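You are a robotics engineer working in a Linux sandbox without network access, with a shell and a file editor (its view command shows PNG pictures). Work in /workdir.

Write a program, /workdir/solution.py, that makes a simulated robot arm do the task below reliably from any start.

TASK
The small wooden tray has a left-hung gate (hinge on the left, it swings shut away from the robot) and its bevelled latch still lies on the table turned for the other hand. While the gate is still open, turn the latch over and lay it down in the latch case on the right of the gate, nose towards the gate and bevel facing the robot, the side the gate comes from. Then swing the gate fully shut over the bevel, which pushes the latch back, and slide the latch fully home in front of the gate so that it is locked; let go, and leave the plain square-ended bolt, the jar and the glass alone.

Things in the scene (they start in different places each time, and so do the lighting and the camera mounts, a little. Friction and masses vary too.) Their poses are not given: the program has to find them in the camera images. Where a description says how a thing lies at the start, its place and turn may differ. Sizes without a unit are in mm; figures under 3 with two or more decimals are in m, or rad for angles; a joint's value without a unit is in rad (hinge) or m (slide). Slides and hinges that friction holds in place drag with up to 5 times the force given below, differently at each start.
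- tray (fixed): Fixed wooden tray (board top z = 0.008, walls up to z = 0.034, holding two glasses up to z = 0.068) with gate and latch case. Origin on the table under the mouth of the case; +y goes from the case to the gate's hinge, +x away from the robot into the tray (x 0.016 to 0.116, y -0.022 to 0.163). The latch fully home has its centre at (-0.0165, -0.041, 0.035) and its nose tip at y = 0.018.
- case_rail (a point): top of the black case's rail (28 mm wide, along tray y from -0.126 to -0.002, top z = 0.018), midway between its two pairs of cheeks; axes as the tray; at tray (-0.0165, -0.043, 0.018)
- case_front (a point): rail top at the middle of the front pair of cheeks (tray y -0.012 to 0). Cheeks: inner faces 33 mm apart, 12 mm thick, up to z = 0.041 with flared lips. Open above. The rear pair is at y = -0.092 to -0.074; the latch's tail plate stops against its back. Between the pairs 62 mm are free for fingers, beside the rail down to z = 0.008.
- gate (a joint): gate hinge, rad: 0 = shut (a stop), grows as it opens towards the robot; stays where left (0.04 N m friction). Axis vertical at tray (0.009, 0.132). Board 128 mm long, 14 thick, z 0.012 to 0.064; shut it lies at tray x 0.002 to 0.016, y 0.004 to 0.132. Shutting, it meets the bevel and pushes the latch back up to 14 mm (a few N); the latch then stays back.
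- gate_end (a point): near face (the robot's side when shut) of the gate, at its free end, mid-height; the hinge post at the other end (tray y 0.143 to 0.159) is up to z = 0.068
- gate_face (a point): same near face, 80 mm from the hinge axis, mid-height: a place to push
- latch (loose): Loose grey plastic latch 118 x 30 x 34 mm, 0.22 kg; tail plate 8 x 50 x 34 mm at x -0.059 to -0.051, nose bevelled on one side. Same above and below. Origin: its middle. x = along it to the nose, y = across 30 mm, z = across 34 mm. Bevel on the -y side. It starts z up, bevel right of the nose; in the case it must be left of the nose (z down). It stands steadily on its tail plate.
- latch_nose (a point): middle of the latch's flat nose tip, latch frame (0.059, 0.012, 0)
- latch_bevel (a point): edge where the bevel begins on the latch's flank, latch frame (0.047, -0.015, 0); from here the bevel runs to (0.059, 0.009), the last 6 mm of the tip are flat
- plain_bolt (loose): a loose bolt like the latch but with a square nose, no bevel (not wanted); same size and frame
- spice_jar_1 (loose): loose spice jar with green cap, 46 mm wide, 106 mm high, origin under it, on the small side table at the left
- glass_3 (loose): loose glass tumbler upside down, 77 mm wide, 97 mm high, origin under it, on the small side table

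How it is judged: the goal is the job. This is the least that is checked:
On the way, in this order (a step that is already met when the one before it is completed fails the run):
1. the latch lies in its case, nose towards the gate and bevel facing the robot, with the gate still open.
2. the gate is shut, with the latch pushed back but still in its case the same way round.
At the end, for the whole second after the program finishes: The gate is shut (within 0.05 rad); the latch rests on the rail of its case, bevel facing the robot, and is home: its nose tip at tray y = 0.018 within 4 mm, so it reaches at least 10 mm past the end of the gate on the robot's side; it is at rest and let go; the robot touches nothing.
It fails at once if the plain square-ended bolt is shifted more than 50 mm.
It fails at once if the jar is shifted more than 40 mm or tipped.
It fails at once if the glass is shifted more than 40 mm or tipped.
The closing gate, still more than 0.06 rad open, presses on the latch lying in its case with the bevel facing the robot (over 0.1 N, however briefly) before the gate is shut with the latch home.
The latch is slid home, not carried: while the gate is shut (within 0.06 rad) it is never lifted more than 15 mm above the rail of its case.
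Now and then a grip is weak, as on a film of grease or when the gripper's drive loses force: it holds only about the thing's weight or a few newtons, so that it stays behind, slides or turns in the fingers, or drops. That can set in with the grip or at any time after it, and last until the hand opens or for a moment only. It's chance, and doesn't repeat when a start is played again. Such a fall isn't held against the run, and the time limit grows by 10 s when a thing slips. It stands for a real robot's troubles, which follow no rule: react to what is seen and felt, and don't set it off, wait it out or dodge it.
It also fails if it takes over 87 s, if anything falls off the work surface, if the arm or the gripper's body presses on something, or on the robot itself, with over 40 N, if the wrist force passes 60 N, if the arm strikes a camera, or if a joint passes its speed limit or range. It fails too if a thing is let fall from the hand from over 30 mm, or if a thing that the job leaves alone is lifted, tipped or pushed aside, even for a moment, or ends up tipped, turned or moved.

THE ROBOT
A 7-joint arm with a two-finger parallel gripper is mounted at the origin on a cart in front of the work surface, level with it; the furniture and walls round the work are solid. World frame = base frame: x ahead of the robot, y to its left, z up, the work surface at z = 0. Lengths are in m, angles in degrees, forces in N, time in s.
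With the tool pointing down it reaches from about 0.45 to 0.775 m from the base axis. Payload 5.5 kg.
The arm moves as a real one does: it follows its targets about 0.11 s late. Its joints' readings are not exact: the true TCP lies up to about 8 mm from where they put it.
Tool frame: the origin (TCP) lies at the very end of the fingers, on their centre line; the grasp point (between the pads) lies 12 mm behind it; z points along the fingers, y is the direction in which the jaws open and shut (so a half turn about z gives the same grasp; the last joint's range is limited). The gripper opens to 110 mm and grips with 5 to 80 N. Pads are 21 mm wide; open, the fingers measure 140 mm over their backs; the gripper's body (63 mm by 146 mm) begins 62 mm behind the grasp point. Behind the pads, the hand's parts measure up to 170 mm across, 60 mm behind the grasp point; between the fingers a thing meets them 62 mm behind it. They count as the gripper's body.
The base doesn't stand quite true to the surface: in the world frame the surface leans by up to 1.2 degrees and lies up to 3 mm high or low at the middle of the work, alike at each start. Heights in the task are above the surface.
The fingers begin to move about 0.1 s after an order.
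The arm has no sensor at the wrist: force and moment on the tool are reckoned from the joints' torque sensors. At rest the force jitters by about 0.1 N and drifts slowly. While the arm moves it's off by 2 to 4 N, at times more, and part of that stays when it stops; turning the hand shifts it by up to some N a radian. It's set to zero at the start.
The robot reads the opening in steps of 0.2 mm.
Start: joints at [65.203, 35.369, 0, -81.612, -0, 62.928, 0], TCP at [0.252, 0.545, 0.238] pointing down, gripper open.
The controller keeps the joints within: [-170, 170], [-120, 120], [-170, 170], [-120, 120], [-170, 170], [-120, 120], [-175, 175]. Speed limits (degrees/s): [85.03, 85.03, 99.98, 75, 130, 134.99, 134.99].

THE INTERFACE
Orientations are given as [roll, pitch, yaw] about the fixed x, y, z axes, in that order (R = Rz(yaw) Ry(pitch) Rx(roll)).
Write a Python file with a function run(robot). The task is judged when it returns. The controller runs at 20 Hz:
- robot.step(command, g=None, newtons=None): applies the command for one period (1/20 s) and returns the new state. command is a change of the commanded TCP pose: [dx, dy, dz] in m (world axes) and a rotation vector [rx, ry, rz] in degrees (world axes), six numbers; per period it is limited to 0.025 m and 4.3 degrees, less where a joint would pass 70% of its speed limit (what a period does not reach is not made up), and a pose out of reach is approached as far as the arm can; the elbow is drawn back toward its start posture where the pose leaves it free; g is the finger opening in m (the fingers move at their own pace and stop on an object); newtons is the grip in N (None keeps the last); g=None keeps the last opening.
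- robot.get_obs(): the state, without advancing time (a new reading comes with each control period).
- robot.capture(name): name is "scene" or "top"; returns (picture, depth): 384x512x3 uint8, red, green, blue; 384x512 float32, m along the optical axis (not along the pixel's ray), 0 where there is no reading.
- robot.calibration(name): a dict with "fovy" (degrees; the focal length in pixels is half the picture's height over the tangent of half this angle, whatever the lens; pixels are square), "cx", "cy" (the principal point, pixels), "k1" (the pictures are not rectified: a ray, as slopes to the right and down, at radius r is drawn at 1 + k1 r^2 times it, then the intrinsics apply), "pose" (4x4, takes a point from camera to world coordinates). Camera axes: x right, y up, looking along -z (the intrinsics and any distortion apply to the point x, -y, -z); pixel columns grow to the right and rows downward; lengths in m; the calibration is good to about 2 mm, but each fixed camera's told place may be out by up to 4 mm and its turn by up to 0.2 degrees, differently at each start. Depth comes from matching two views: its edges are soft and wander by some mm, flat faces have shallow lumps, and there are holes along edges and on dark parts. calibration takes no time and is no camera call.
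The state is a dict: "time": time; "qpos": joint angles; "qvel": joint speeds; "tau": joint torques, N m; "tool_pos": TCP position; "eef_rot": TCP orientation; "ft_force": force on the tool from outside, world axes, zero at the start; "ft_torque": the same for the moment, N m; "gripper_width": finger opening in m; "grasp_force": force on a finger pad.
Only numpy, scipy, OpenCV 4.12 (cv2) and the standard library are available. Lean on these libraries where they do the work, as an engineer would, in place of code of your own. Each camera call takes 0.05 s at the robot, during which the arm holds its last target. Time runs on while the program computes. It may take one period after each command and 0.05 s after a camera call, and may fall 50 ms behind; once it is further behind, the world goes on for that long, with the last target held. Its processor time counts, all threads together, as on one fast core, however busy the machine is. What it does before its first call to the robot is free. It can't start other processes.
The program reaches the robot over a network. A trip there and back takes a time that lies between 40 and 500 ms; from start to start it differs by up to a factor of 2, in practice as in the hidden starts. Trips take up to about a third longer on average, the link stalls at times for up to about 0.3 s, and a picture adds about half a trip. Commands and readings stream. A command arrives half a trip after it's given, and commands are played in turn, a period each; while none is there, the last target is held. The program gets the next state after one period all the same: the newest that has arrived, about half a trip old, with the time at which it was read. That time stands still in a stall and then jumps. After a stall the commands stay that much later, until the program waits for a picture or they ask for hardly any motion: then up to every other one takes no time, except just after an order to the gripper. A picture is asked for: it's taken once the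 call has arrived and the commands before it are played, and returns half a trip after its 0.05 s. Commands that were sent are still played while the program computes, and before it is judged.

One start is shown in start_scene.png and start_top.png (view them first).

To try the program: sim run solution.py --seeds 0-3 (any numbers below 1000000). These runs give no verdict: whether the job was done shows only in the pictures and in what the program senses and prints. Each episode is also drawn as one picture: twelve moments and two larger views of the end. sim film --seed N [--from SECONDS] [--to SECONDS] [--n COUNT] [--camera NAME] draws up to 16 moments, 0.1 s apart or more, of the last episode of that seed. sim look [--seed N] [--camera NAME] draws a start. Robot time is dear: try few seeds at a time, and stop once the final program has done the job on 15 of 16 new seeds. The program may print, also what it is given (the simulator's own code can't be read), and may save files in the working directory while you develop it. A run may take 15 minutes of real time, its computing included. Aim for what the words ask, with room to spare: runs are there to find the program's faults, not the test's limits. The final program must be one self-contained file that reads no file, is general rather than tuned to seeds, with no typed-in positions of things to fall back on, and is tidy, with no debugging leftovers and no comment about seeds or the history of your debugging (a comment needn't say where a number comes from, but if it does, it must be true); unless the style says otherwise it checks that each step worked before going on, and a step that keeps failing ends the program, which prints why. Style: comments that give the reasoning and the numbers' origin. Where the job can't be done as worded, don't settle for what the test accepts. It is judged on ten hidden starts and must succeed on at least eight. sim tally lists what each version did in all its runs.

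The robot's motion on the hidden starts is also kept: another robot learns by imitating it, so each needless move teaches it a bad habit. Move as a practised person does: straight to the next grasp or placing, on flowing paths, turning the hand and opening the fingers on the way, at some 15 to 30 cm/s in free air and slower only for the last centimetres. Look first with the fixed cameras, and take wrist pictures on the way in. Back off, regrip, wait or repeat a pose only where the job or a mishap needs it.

View /workdir/start_scene.png

View /workdir/start_top.png

```bash
cd /workdir; ls -la; sim --help; sim run --help; sim look --help; sim film --help; nproc; python3 -V
```

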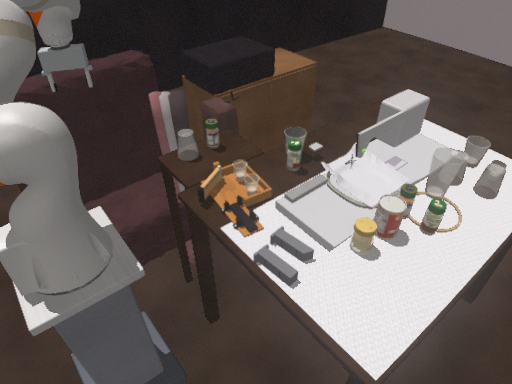

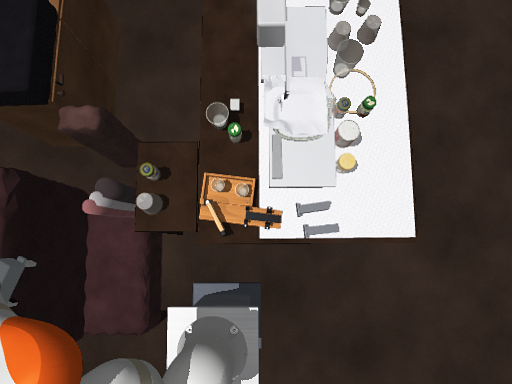

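```text
total 552
drwxr-xr-x  3 agent agent   4096 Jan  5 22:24 .
drwxr-xr-x 23 root  root    4096 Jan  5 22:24 ..
drwxr-xr-x  2 agent agent   4096 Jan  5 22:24 pics
-rw-r--r--  1 agent agent 294691 Jan  1  1970 start_scene.png
-rw-r--r--  1 agent agent 254685 Jan  1  1970 start_top.png
usage: sim [-h] {run,look,film,tally} ...

positional arguments:
  {run,look,film,tally}

options:
  -h, --help            show this help message and exit
usage: sim run [-h] [--seeds SEEDS] [--film] program

positional arguments:
  program

options:
  -h, --help     show this help message and exit
  --seeds SEEDS
  --film
usage: sim look [-h] [--seed SEED] [--camera CAMERA]

options:
  -h, --help       show this help message and exit
  --seed SEED
  --camera CAMERA
usage: sim film [-h] [--seed SEED] [--from START] [--to STOP] [--n N]
                [--camera CAMERA]

options:
  -h, --help       show this help message and exit
  --seed SEED
  --from START
  --to STOP
  --n N
  --camera CAMERA
4
Python 3.13.15
```

```bash
cd /workdir; mkdir -p data; cat > grab.py <<'E'
import numpy as np, pickle, time, os
def run(robot):
    d={'obs':robot.get_obs()}
    for n in ('scene','top'):
        d[n+'_cal']=robot.calibration(n)
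        d[n]=[robot.capture(n) for _ in range(3)]
        print(n, robot.get_obs()['time'])
    k=len(os.listdir('/workdir/data'))
    pickle.dump(d,open('/workdir/data/g_%.6f.pkl'%abs(d['top_cal']['pose'][0][3]),'wb'))
    print(d['obs'],d['scene_cal'],d['top_cal'])
E
time sim run grab.py --seeds 0-3; ls data pics; sim look --seed 1; python3 -c "import matplotlib, mujoco"
```

```text
seed 0: ran (2.02 s)
  peaks (forces smoothed over 0.04 s; joint_speed as a share of its limit): {'wrist_N': 0.03, 'joint_speed': 0.0}
  printed:
    scene 0.3417
    top 0.7
    {'time': 0.0, 'qpos': array([ 6.52024078e+01,  3.53685919e+01,  3.51244641e-04, -8.16120231e+01,
           -7.39416916e-06,  6.29274495e+01,  3.45110450e-04]), 'qvel': array([-0.03545599, -0.01699397, -0.03779128,  0.00037445,  0.03780379,
            0.07291705,  0.01018777]), 'tau': array([ 9.26464586e-01, -6.04113088e+01, -7.90340357e-03,  2.44526350e+01,
           -5.93558568e-01,  4.61257960e-02,  6.17552879e-03]), 'tool_pos': array([0.25165757, 0.5447051 , 0.23751175]), 'eef_rot': array([ 1.79999803e+02,  9.19355073e-02, -1.14797648e+02]), 'ft_force': array([0., 0., 0.]), 'ft_torque': array([-0.00414764, -0.00268285, -0.00623871]), 'grasp_force': 0.0, 'gripper_width': 0.11054399999999999} {'fovy': 55.4916527445194, 'cx': 253.8563630452372, 'cy': 193.06786616944933, 'k1': -0.08288075509570722, 'pose': array([[ 0.78000457,  0.41133267, -0.47159124,  0.00893424],
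           [-0.62568581,  0.50000087, -0.59876239, -0.81569605],
           [-0.0104945 ,  0.76210535,  0.64736798,  0.76106125],
           [ 0.        ,  0.        ,  0.        ,  1.        ]])} {'fovy': 53.81431260067662, 'cx': 255.35187856717826, 'cy': 192.82368808319094, 'k1': -0.07015741442511954, 'pose': array([[ 0.00401226,  0.98881822, -0.14907188,  0.35469941],
           [-0.99998358,  0.00457737,  0.003448  , -0.12716376],
           [ 0.0040918 ,  0.1490556 ,  0.98882035,  1.35449547],
           [ 0.        ,  0.        ,  0.        ,  1.        ]])}
seed 1: ran (2.1 s)
  peaks (forces smoothed over 0.04 s; joint_speed as a share of its limit): {'wrist_N': 0.03, 'joint_speed': 0.0}
  printed:
    scene 0.375
    top 0.775
    {'time': 0.0, 'qpos': array([ 6.52026292e+01,  3.53687949e+01,  4.24744171e-05, -8.16122435e+01,
            5.51502815e-05,  6.29280351e+01, -9.25145149e-05]), 'qvel': array([-0.02931538, -0.00139901,  0.04232493,  0.03670202,  0.04307493,
            0.04104248,  0.02221835]), 'tau': array([ 9.27370684e-01, -6.04045665e+01, -4.66216777e-03,  2.44606609e+01,
           -5.87552675e-01,  4.87152848e-02,  6.06996360e-03]), 'tool_pos': array([0.2516558 , 0.54470027, 0.23750825]), 'eef_rot': array([ 1.79999926e+02,  9.09265838e-02, -1.14797269e+02]), 'ft_force': array([0., 0., 0.]), 'ft_torque': array([ 0.00615642, -0.0140856 ,  0.00416737]), 'grasp_force': 0.0, 'gripper_width': 0.11054399999999999} {'fovy': 55.4916527445194, 'cx': 253.8563630452372, 'cy': 193.06786616944933, 'k1': -0.08288075509570722, 'pose': array([[ 0.78238342,  0.39348235, -0.48275027,  0.02416424],
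           [-0.62269245,  0.50843248, -0.59476931, -0.79788663],
           [ 0.01141469,  0.76594259,  0.64280763,  0.76585945],
           [ 0.        ,  0.        ,  0.        ,  1.        ]])} {'fovy': 53.81431260067662, 'cx': 255.35187856717826, 'cy': 192.82368808319094, 'k1': -0.07015741442511954, 'pose': array([[-0.01939061,  0.99202863, -0.12451185,  0.35699555],
           [-0.99978458, -0.01831701,  0.00976161, -0.13861468],
           [ 0.00740311,  0.12467431,  0.9921701 ,  1.35165788],
           [ 0.        ,  0.        ,  0.        ,  1.        ]])}
seed 2: ran (2.13 s)
  peaks (forces smoothed over 0.04 s; joint_speed as a share of its limit): {'wrist_N': 0.03, 'joint_speed': 0.0}
  printed:
    scene 0.3833
    top 0.8083
    {'time': 0.0, 'qpos': array([ 6.52029272e+01,  3.53688024e+01,  1.84873744e-04, -8.16120437e+01,
           -1.85734044e-04,  6.29282127e+01,  5.50392794e-05]), 'qvel': array([ 0.03271321,  0.01535543,  0.02215131, -0.0302393 ,  0.03789111,
            0.01961604,  0.00923785]), 'tau': array([ 9.26342954e-01, -6.04107552e+01, -1.47389637e-02,  2.44525615e+01,
           -5.91711462e-01,  4.65833816e-02, -1.11725902e-03]), 'tool_pos': array([0.25165298, 0.54470238, 0.23750941]), 'eef_rot': array([-1.79999942e+02,  9.09411175e-02, -1.14796893e+02]), 'ft_force': array([0., 0., 0.]), 'ft_torque': array([ 0.00155047,  0.00808892, -0.00440553]), 'grasp_force': 0.0, 'gripper_width': 0.11054399999999999} {'fovy': 55.4916527445194, 'cx': 253.8563630452372, 'cy': 193.06786616944933, 'k1': -0.08288075509570722, 'pose': array([[ 0.78744997,  0.3905617 , -0.47684809,  0.00473965],
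           [-0.61612553,  0.52091986, -0.59078916, -0.81758776],
           [ 0.01766002,  0.75901519,  0.65083336,  0.77157345],
           [ 0.        ,  0.        ,  0.        ,  1.        ]])} {'fovy': 53.81431260067662, 'cx': 255.35187856717826, 'cy': 192.82368808319094, 'k1': -0.07015741442511954, 'pose': array([[-2.88333863e-02,  9.89104252e-01, -1.44365558e-01,
             3.41085372e-01],
           [-9.99573252e-01, -2.92077006e-02, -4.73652612e-04,
            -1.45133187e-01],
           [-4.68507780e-03,  1.44290293e-01,  9.89524311e-01,
             1.37805074e+00],
           [ 0.00000000e+00,  0.00000000e+00,  0.00000000e+00,
             1.00000000e+00]])}
seed 3: ran (1.97 s)
  peaks (forces smoothed over 0.04 s; joint_speed as a share of its limit): {'wrist_N': 0.03, 'joint_speed': 0.0}
  printed:
    scene 0.3167
    top 0.6583
    {'time': 0.0, 'qpos': array([ 6.52027125e+01,  3.53687626e+01, -3.62651671e-05, -8.16120689e+01,
            3.53139155e-04,  6.29279184e+01,  1.24854864e-04]), 'qvel': array([ 0.01079378,  0.02364312, -0.01130087, -0.02046215,  0.01754664,
           -0.01638251,  0.00376172]), 'tau': array([ 9.33188074e-01, -6.04078760e+01, -1.12189197e-02,  2.44464041e+01,
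           -5.91886748e-01,  5.04967411e-02,  7.47709584e-03]), 'tool_pos': array([0.25165539, 0.54470274, 0.23750967]), 'eef_rot': array([ 1.79999706e+02,  9.12500810e-02, -1.14797603e+02]), 'ft_force': array([0., 0., 0.]), 'ft_torque': array([-0.00409736, -0.00569608, -0.00871029]), 'grasp_force': 0.0, 'gripper_width': 0.11054399999999999} {'fovy': 55.4916527445194, 'cx': 253.8563630452372, 'cy': 193.06786616944933, 'k1': -0.08288075509570722, 'pose': array([[ 0.80689139,  0.35849753, -0.46947398,  0.01357425],
           [-0.58967936,  0.5355559 , -0.60453133, -0.80635549],
           [ 0.03470657,  0.76463024,  0.64353404,  0.7758151 ],
           [ 0.        ,  0.        ,  0.        ,  1.        ]])} {'fovy': 53.81431260067662, 'cx': 255.35187856717826, 'cy': 192.82368808319094, 'k1': -0.07015741442511954, 'pose': array([[-0.01244459,  0.991176  , -0.13196693,  0.35664175],
           [-0.99991625, -0.01280477, -0.00188102, -0.1456923 ],
           [-0.00355422,  0.13193247,  0.99125233,  1.37364161],
           [ 0.        ,  0.        ,  0.        ,  1.        ]])}
4 run
data:
g_0.341085.pkl
g_0.354699.pkl
g_0.356642.pkl
g_0.356996.pkl

pics:
picture: /workdir/pics/look_1.png

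real	0m6.713s
user	0m0.025s
sys	0m0.004s
Traceback (most recent call last):
  File "<string>", line 1, in <module>
    import matplotlib, mujoco
ModuleNotFoundError: No module named 'matplotlib'
```

```bash
cd /workdir; cat > lib0.py <<'E'
import numpy as np, pickle, cv2, glob
def cloud(cal,depth):
    h,w=depth.shape
    f=h/2/np.tan(np.radians(cal['fovy'])/2)
    u,v=np.meshgrid(np.arange(w),np.arange(h))
    xd=(u-cal['cx'])/f; yd=(v-cal['cy'])/f
    x,y=xd.copy(),yd.copy()
    for _ in range(8):
        s=1+cal['k1']*(x*x+y*y); x,y=xd/s,yd/s
    P=np.stack([x*depth,-y*depth,-depth],-1)
    T=np.array(cal['pose'])
    return P@T[:3,:3].T+T[:3,3]
E
cat > v.py <<'E'
from lib0 import *
rows=[];rows2=[]
for f in sorted(glob.glob('data/g*')):
    d=pickle.load(open(f,'rb'))
    for n,box,k,R in (('top',(150,260,180,380),4,rows),('scene',(140,320,160,360),4,rows2)):
        im,dep=d[n][0]
        P=cloud(d[n+'_cal'],dep)
        a,b,c,e=box
        z=np.clip((P[...,2]+.01)/.09,0,1)
        zc=cv2.applyColorMap((z*255).astype('u1'),cv2.COLORMAP_TURBO); zc[dep==0]=0
        R.append(np.hstack([cv2.resize(x[a:b,c:e],None,fx=k,fy=k,interpolation=cv2.INTER_NEAREST) for x in (im[...,::-1],zc)]))
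        ds=np.array([x[1] for x in d[n]]); ok=(ds>0).all(0)
        print(n,np.median(ds.std(0)[ok]), np.array([x[0] for x in d[n]]).astype(float).std(0).mean())
cv2.imwrite('pics/a.png',np.vstack(rows));cv2.imwrite('pics/b.png',np.vstack(rows2[:2]));cv2.imwrite('pics/c.png',np.vstack(rows2[2:]))
E
python3 v.py
```

View /workdir/pics/a.png

View /workdir/pics/b.png

View /workdir/pics/look_1.png

```text
top 0.0033078934 0.6998094268554125
scene 0.0023264014 1.0714779248577047
top 0.0032169374 0.6708686570513369
scene 0.0022792877 0.9783525107254358
top 0.0032514764 0.6796775066235553
scene 0.00227634 1.0582371951523277
top 0.0031837039 0.6752381897126186
scene 0.0022246628 1.0096831903485162
```

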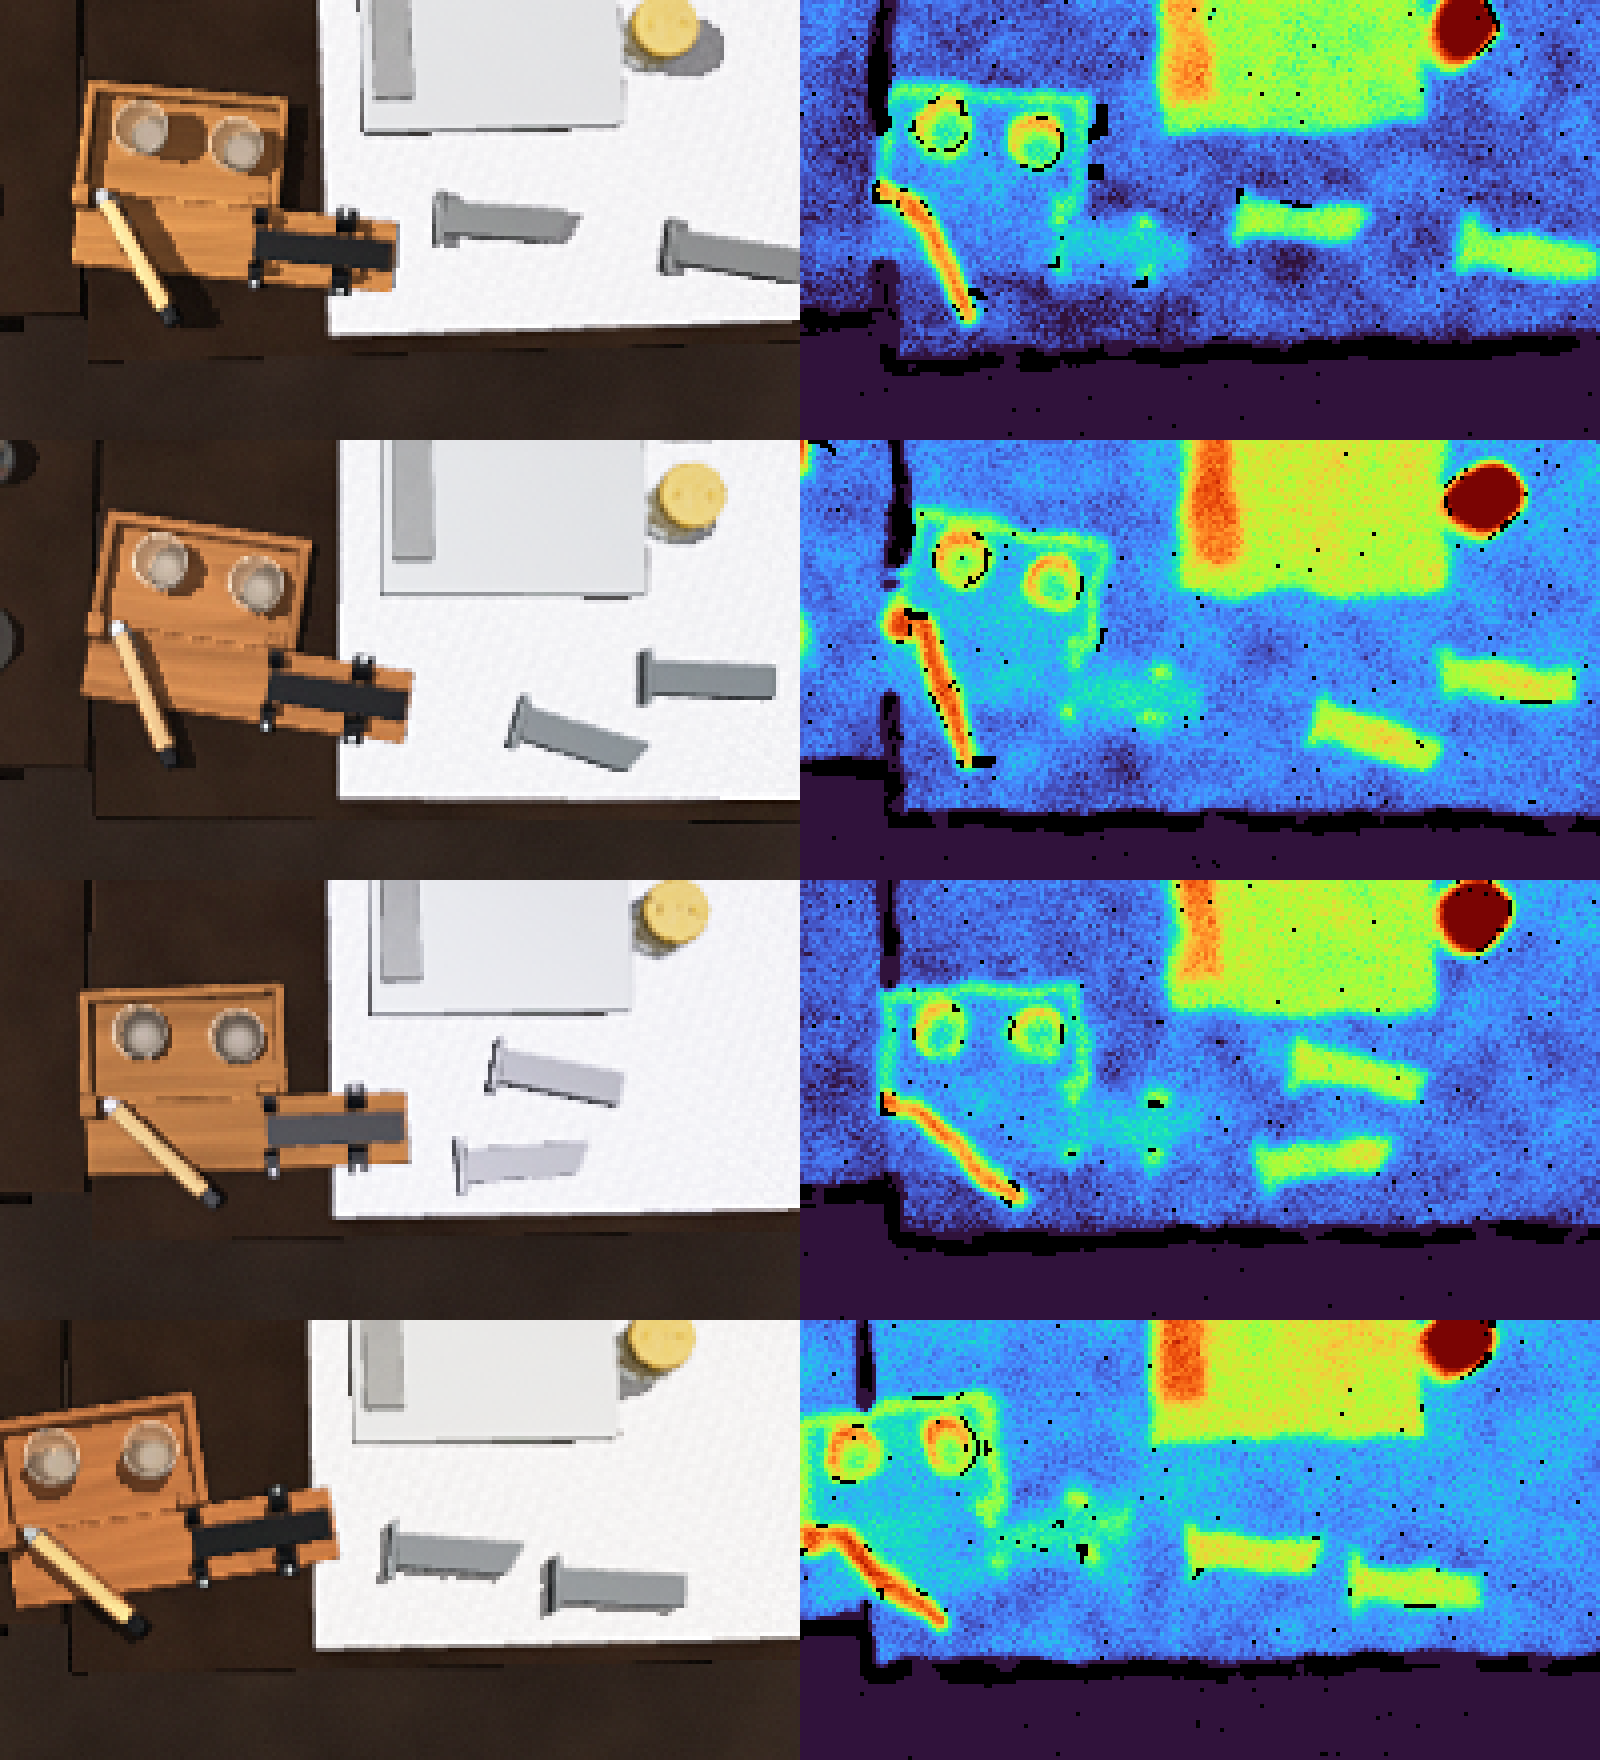

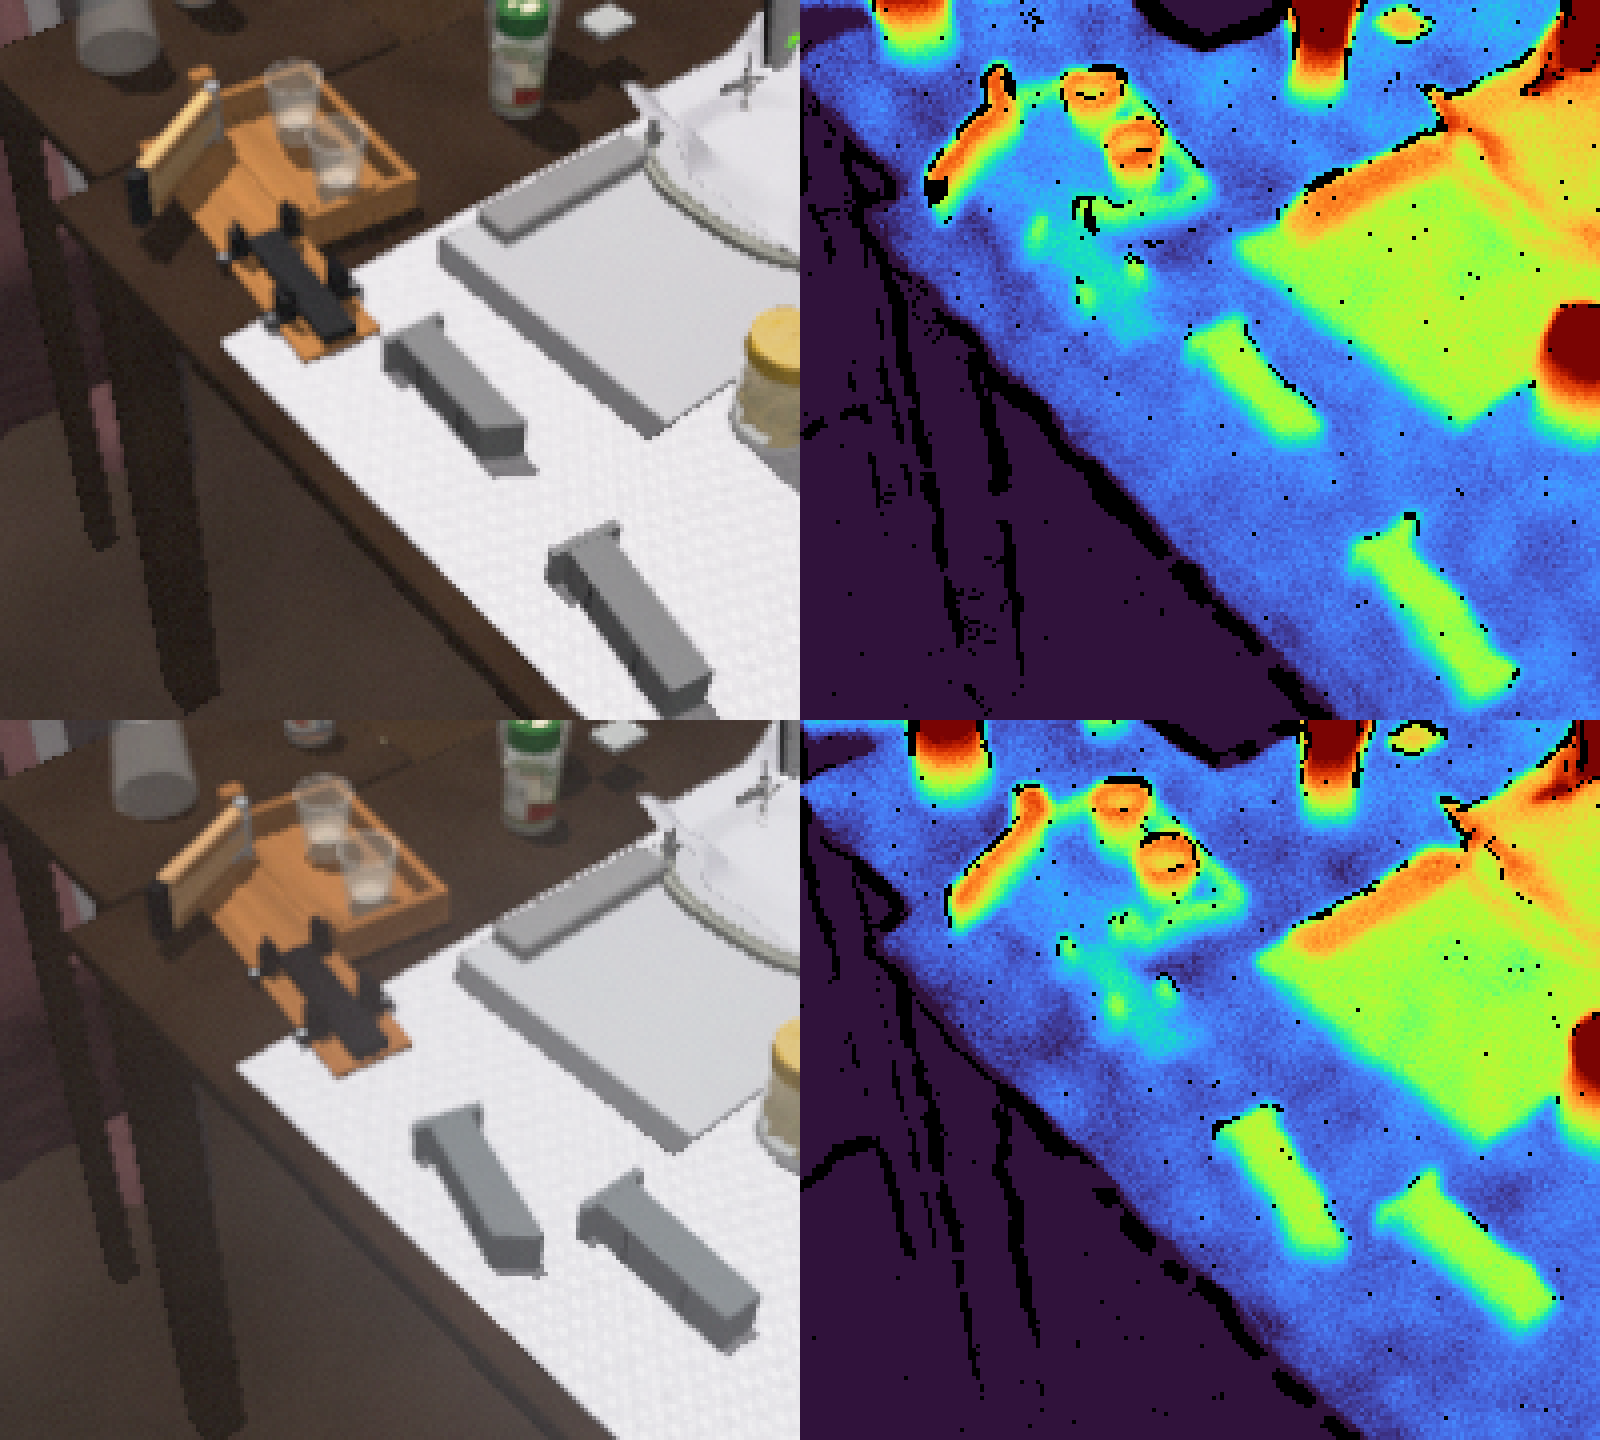

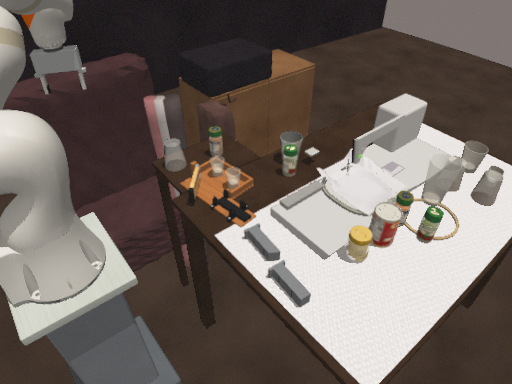

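```bash
cd /workdir; mkdir -p looks; for s in $(seq 10 33); do sim look --seed $s --camera top >/dev/null; done; ls pics | head -5; mv pics/look_* looks/; python3 - <<'E'
import cv2,glob,numpy as np
fs=sorted(f for f in glob.glob('looks/*') if 'look_1.png' not in f)
ims=[cv2.resize(cv2.imread(f)[140:270,160:410],None,fx=2,fy=2,interpolation=cv2.INTER_CUBIC) for f in fs]
cv2.imwrite('pics/a.png',np.vstack([np.hstack(ims[i:i+4]) for i in range(0,24,4)]))
from lib0 import *
d=pickle.load(open('data/g_0.354699.pkl','rb'))
def proj(cal,P):
    T=np.array(cal['pose']);Q=(P-T[:3,3])@T[:3,:3]
    x=Q[...,0]/-Q[...,2];y=Q[...,1]/Q[...,2];s=1+cal['k1']*(x*x+y*y);f=192/np.tan(np.radians(cal['fovy'])/2)
    return x*s*f+cal['cx'],y*s*f+cal['cy']
X,Y=np.meshgrid(np.arange(.95,.25,-.0007),np.arange(.45,-.75,-.0007),indexing='ij')
u,v=proj(d['top_cal'],np.stack([X,Y,X*0+.01],-1))
o=cv2.remap(d['top'][0][0][...,::-1],u.astype('f4'),v.astype('f4'),cv2.INTER_CUBIC)
for x in np.arange(.3,.95,.1):
    r=int((.95-x)/.0007);cv2.line(o,(0,r),(2000,r),(0,255,0),1);cv2.putText(o,'%.1f'%x,(0,r),0,.6,(0,255,0))
for y in np.arange(-.7,.45,.1):
    r=int((.45-y)/.0007);cv2.line(o,(r,0),(r,2000),(0,255,0),1);cv2.putText(o,'%.1f'%y,(r,20),0,.6,(0,255,0))
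cv2.imwrite('pics/b.png',o)
E
```

View /workdir/pics/a.png

View /workdir/pics/b.png

```text
a.png
b.png
c.png
look_1.png
look_10.png
```

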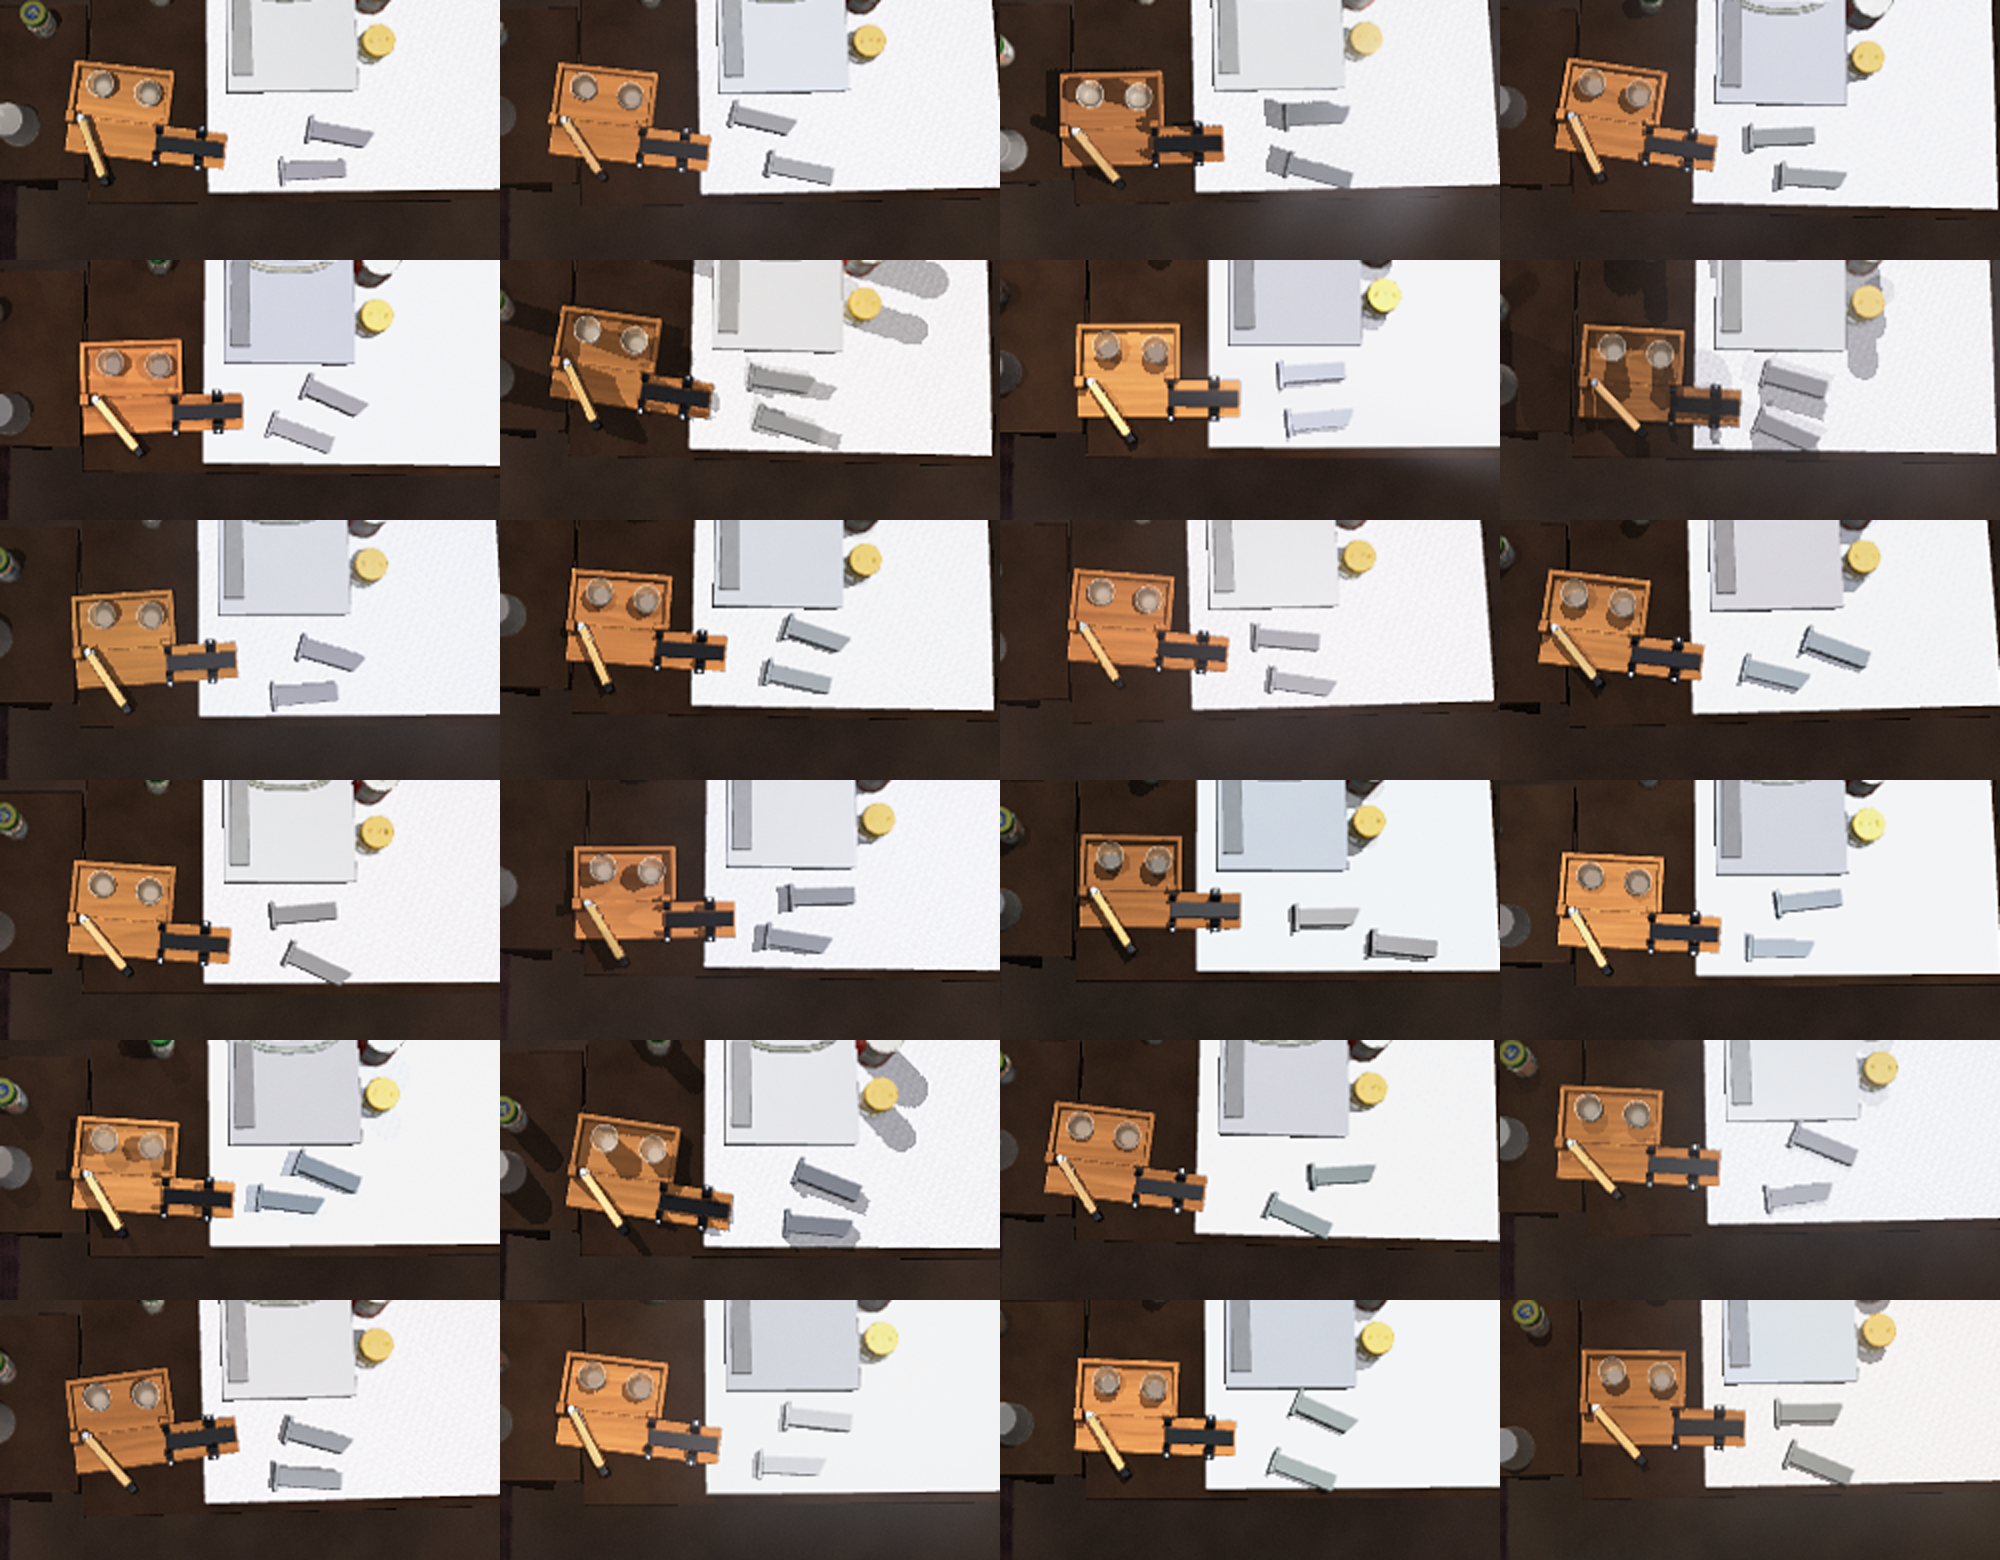

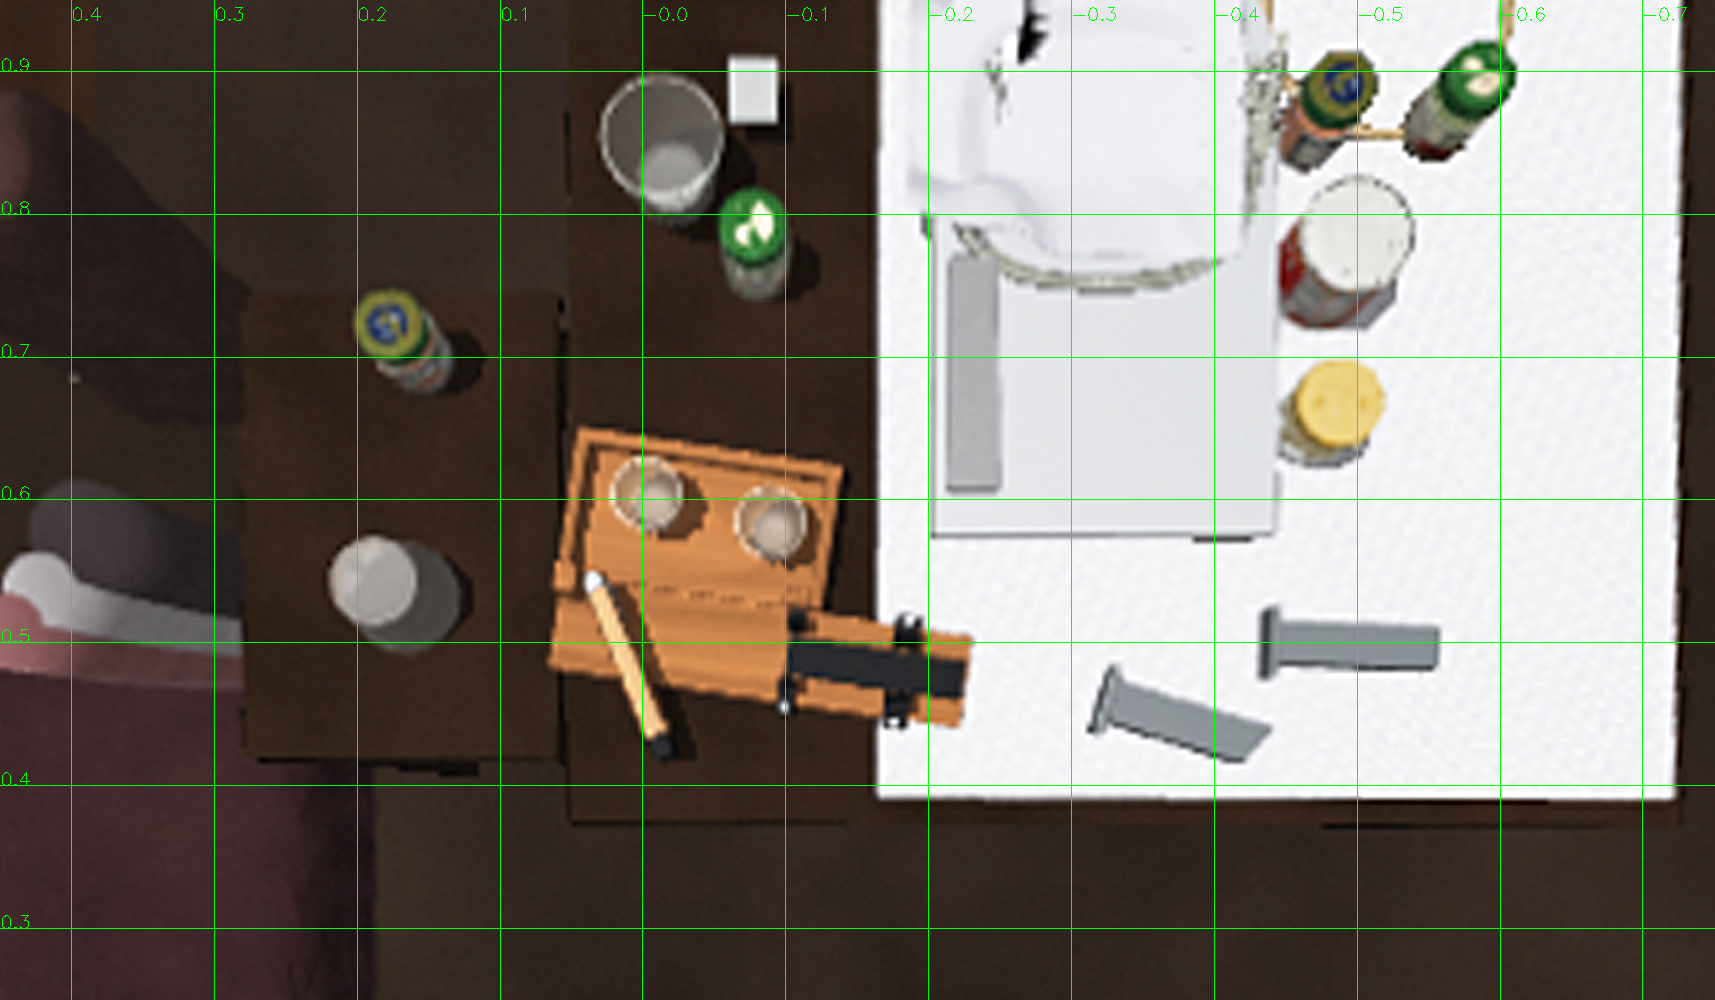

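```bash
cd /workdir; cat > ex1.py <<'E'
import numpy as np, pickle
from scipy.spatial.transform import Rotation as Ro
def run(robot):
    o=robot.get_obs(); S={'p':o['tool_pos'].copy(),'R':Ro.from_euler('xyz',o['eef_rot'],degrees=True)}
    log=[];shots=[]
    cal={n:robot.calibration(n) for n in('scene','top')}
    def shot():
        shots.append({'obs':robot.get_obs(),'scene':robot.capture('scene'),'top':robot.capture('top')})
    def go(p,R,T,g=None):
        p0,R0=S['p'],S['R'];rv=(R*R0.inv()).as_rotvec(degrees=True);n=int(T*20);s0=0
        for i in range(1,n+9):
            t=min(i/n,1);s=t*t*(3-2*t)
            o=robot.step(np.r_[(np.array(p)-p0)*(s-s0),rv*(s-s0)],g);s0=s
            log.append((o,p0+(np.array(p)-p0)*s))
        S['p']=np.array(p);S['R']=R
        print(np.round(o['qpos'],1),np.round((o['tool_pos']-p)*1e3,2),np.round((Ro.from_euler('xyz',o['eef_rot'],degrees=True)*R.inv()).as_rotvec(degrees=True),2),np.round(o['ft_force'],1),o['gripper_width'])
        shot()
    def H(tilt,yaw=0): return Ro.from_euler('z',yaw,degrees=True)*Ro.from_euler('x',tilt,degrees=True)*Ro.from_euler('xyz',[180,0,-90],degrees=True)
    shot()
    go([.55,.1,.24],H(0),2.5)
    go([.47,-.35,.08],H(35),3,.06)
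    go([.47,-.32,.10],H(-55),2.5)
    go([.47,-.32,.10],H(65),3)
    go([.48,-.15,.10],H(-25),2.5,.03)
    go([.44,.02,.11],H(0),2,0)
    go([.4,-.35,.3],H(0),2.5,.06)
    go([.24,-.56,.42],H(0,-38),2.5,.06)
    go([.24,-.56,.42],H(0,-38),.5,.11)
    go([.24,-.56,.42],H(0,-38),1.5,.0)
    go([.24,-.56,.42],H(0,-128),2,.06)
    pickle.dump((cal,log,shots),open('/workdir/data/e1_%.6f.pkl'%cal['top']['pose'][0][3],'wb'))
E
sim run ex1.py --seeds 0; ls data
```

```text
seed 0: ran (33.77 s)
  peaks (forces smoothed over 0.04 s; joint_speed as a share of its limit): {'wrist_N': 1.13, 'joint_speed': 0.7}
  printed:
    [ 11.9  30.3  -2.2 -89.5   1.3  60.2 -80.6] [-0. -0. -0.] [-0. -0. -0.] [-3.5  0.5 -0.6] 0.11054399999999999
    [ -51.4   63.2    7.6  -63.6   16.8   80.2 -143.2] [-0.   -0.   -0.01] [-0.  0. -0.] [-4.5 -0.4  4.9] 0.059972
    [  27.    65.   -51.6 -107.   -20.3   20.3  -71.6] [-0.38 -0.96 -1.36] [ 2.85  0.06 -0.1 ] [-4.5 -5.2 -6.4] 0.059972
    [ -57.5   79.6   17.9  -45.3   22.5  106.4 -139.7] [-0.84 -0.99 -2.24] [-0.73  0.14  0.23] [-5.7 -4.1  8.1] 0.059972
    [  13.6   40.7  -22.4 -108.1  -19.5   33.6  -77.1] [-0.98 -2.27 -2.33] [-0.07  0.25 -0.15] [-3.5 -0.6 -4.6] 0.03008
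    [   2.9   30.7   -0.6 -114.8    0.5   34.7  -88. ] [-0.97 -2.28 -2.33] [-0.07  0.29 -0.03] [-4.4  0.6 -0.8] 0.000376
    [ -37.4   23.7   -5.2  -90.6    2.    66.  -133. ] [-0.98 -2.25 -2.33] [-0.07  0.29 -0.03] [-3.8  1.1 -0.3] 0.059972
    [ -61.8   30.6   -8.8  -62.6    4.3   87.3 -121.6] [-0.97 -2.26 -2.33] [ 0.12  0.27 -0.03] [ 1.5 -0.2  0.6] 0.059972
    [ -63.3   30.5   -6.2  -62.6    3.    87.2 -120.8] [-0.97 -2.25 -2.33] [ 0.12  0.27 -0.03] [ 1.3 -0.6  0.5] 0.10998
    [ -65.    30.4   -3.3  -62.6    1.5   87.2 -119.9] [-0.97 -2.25 -2.33] [ 0.12  0.27 -0.03] [1.1 0.2 0.4] 0.000376
    [-60.   30.8 -12.2 -62.6   6.4  87.4 -32.9] [-0.97 -2.25 -2.33] [ 0.27 -0.12 -0.  ] [  6.6 -11.4  -0.3] 0.059972
seed 0 drawn, picture: /workdir/pics/film_5_0.png
1 run
e1_0.354699.pkl
g_0.341085.pkl
g_0.354699.pkl
g_0.356642.pkl
g_0.356996.pkl
```

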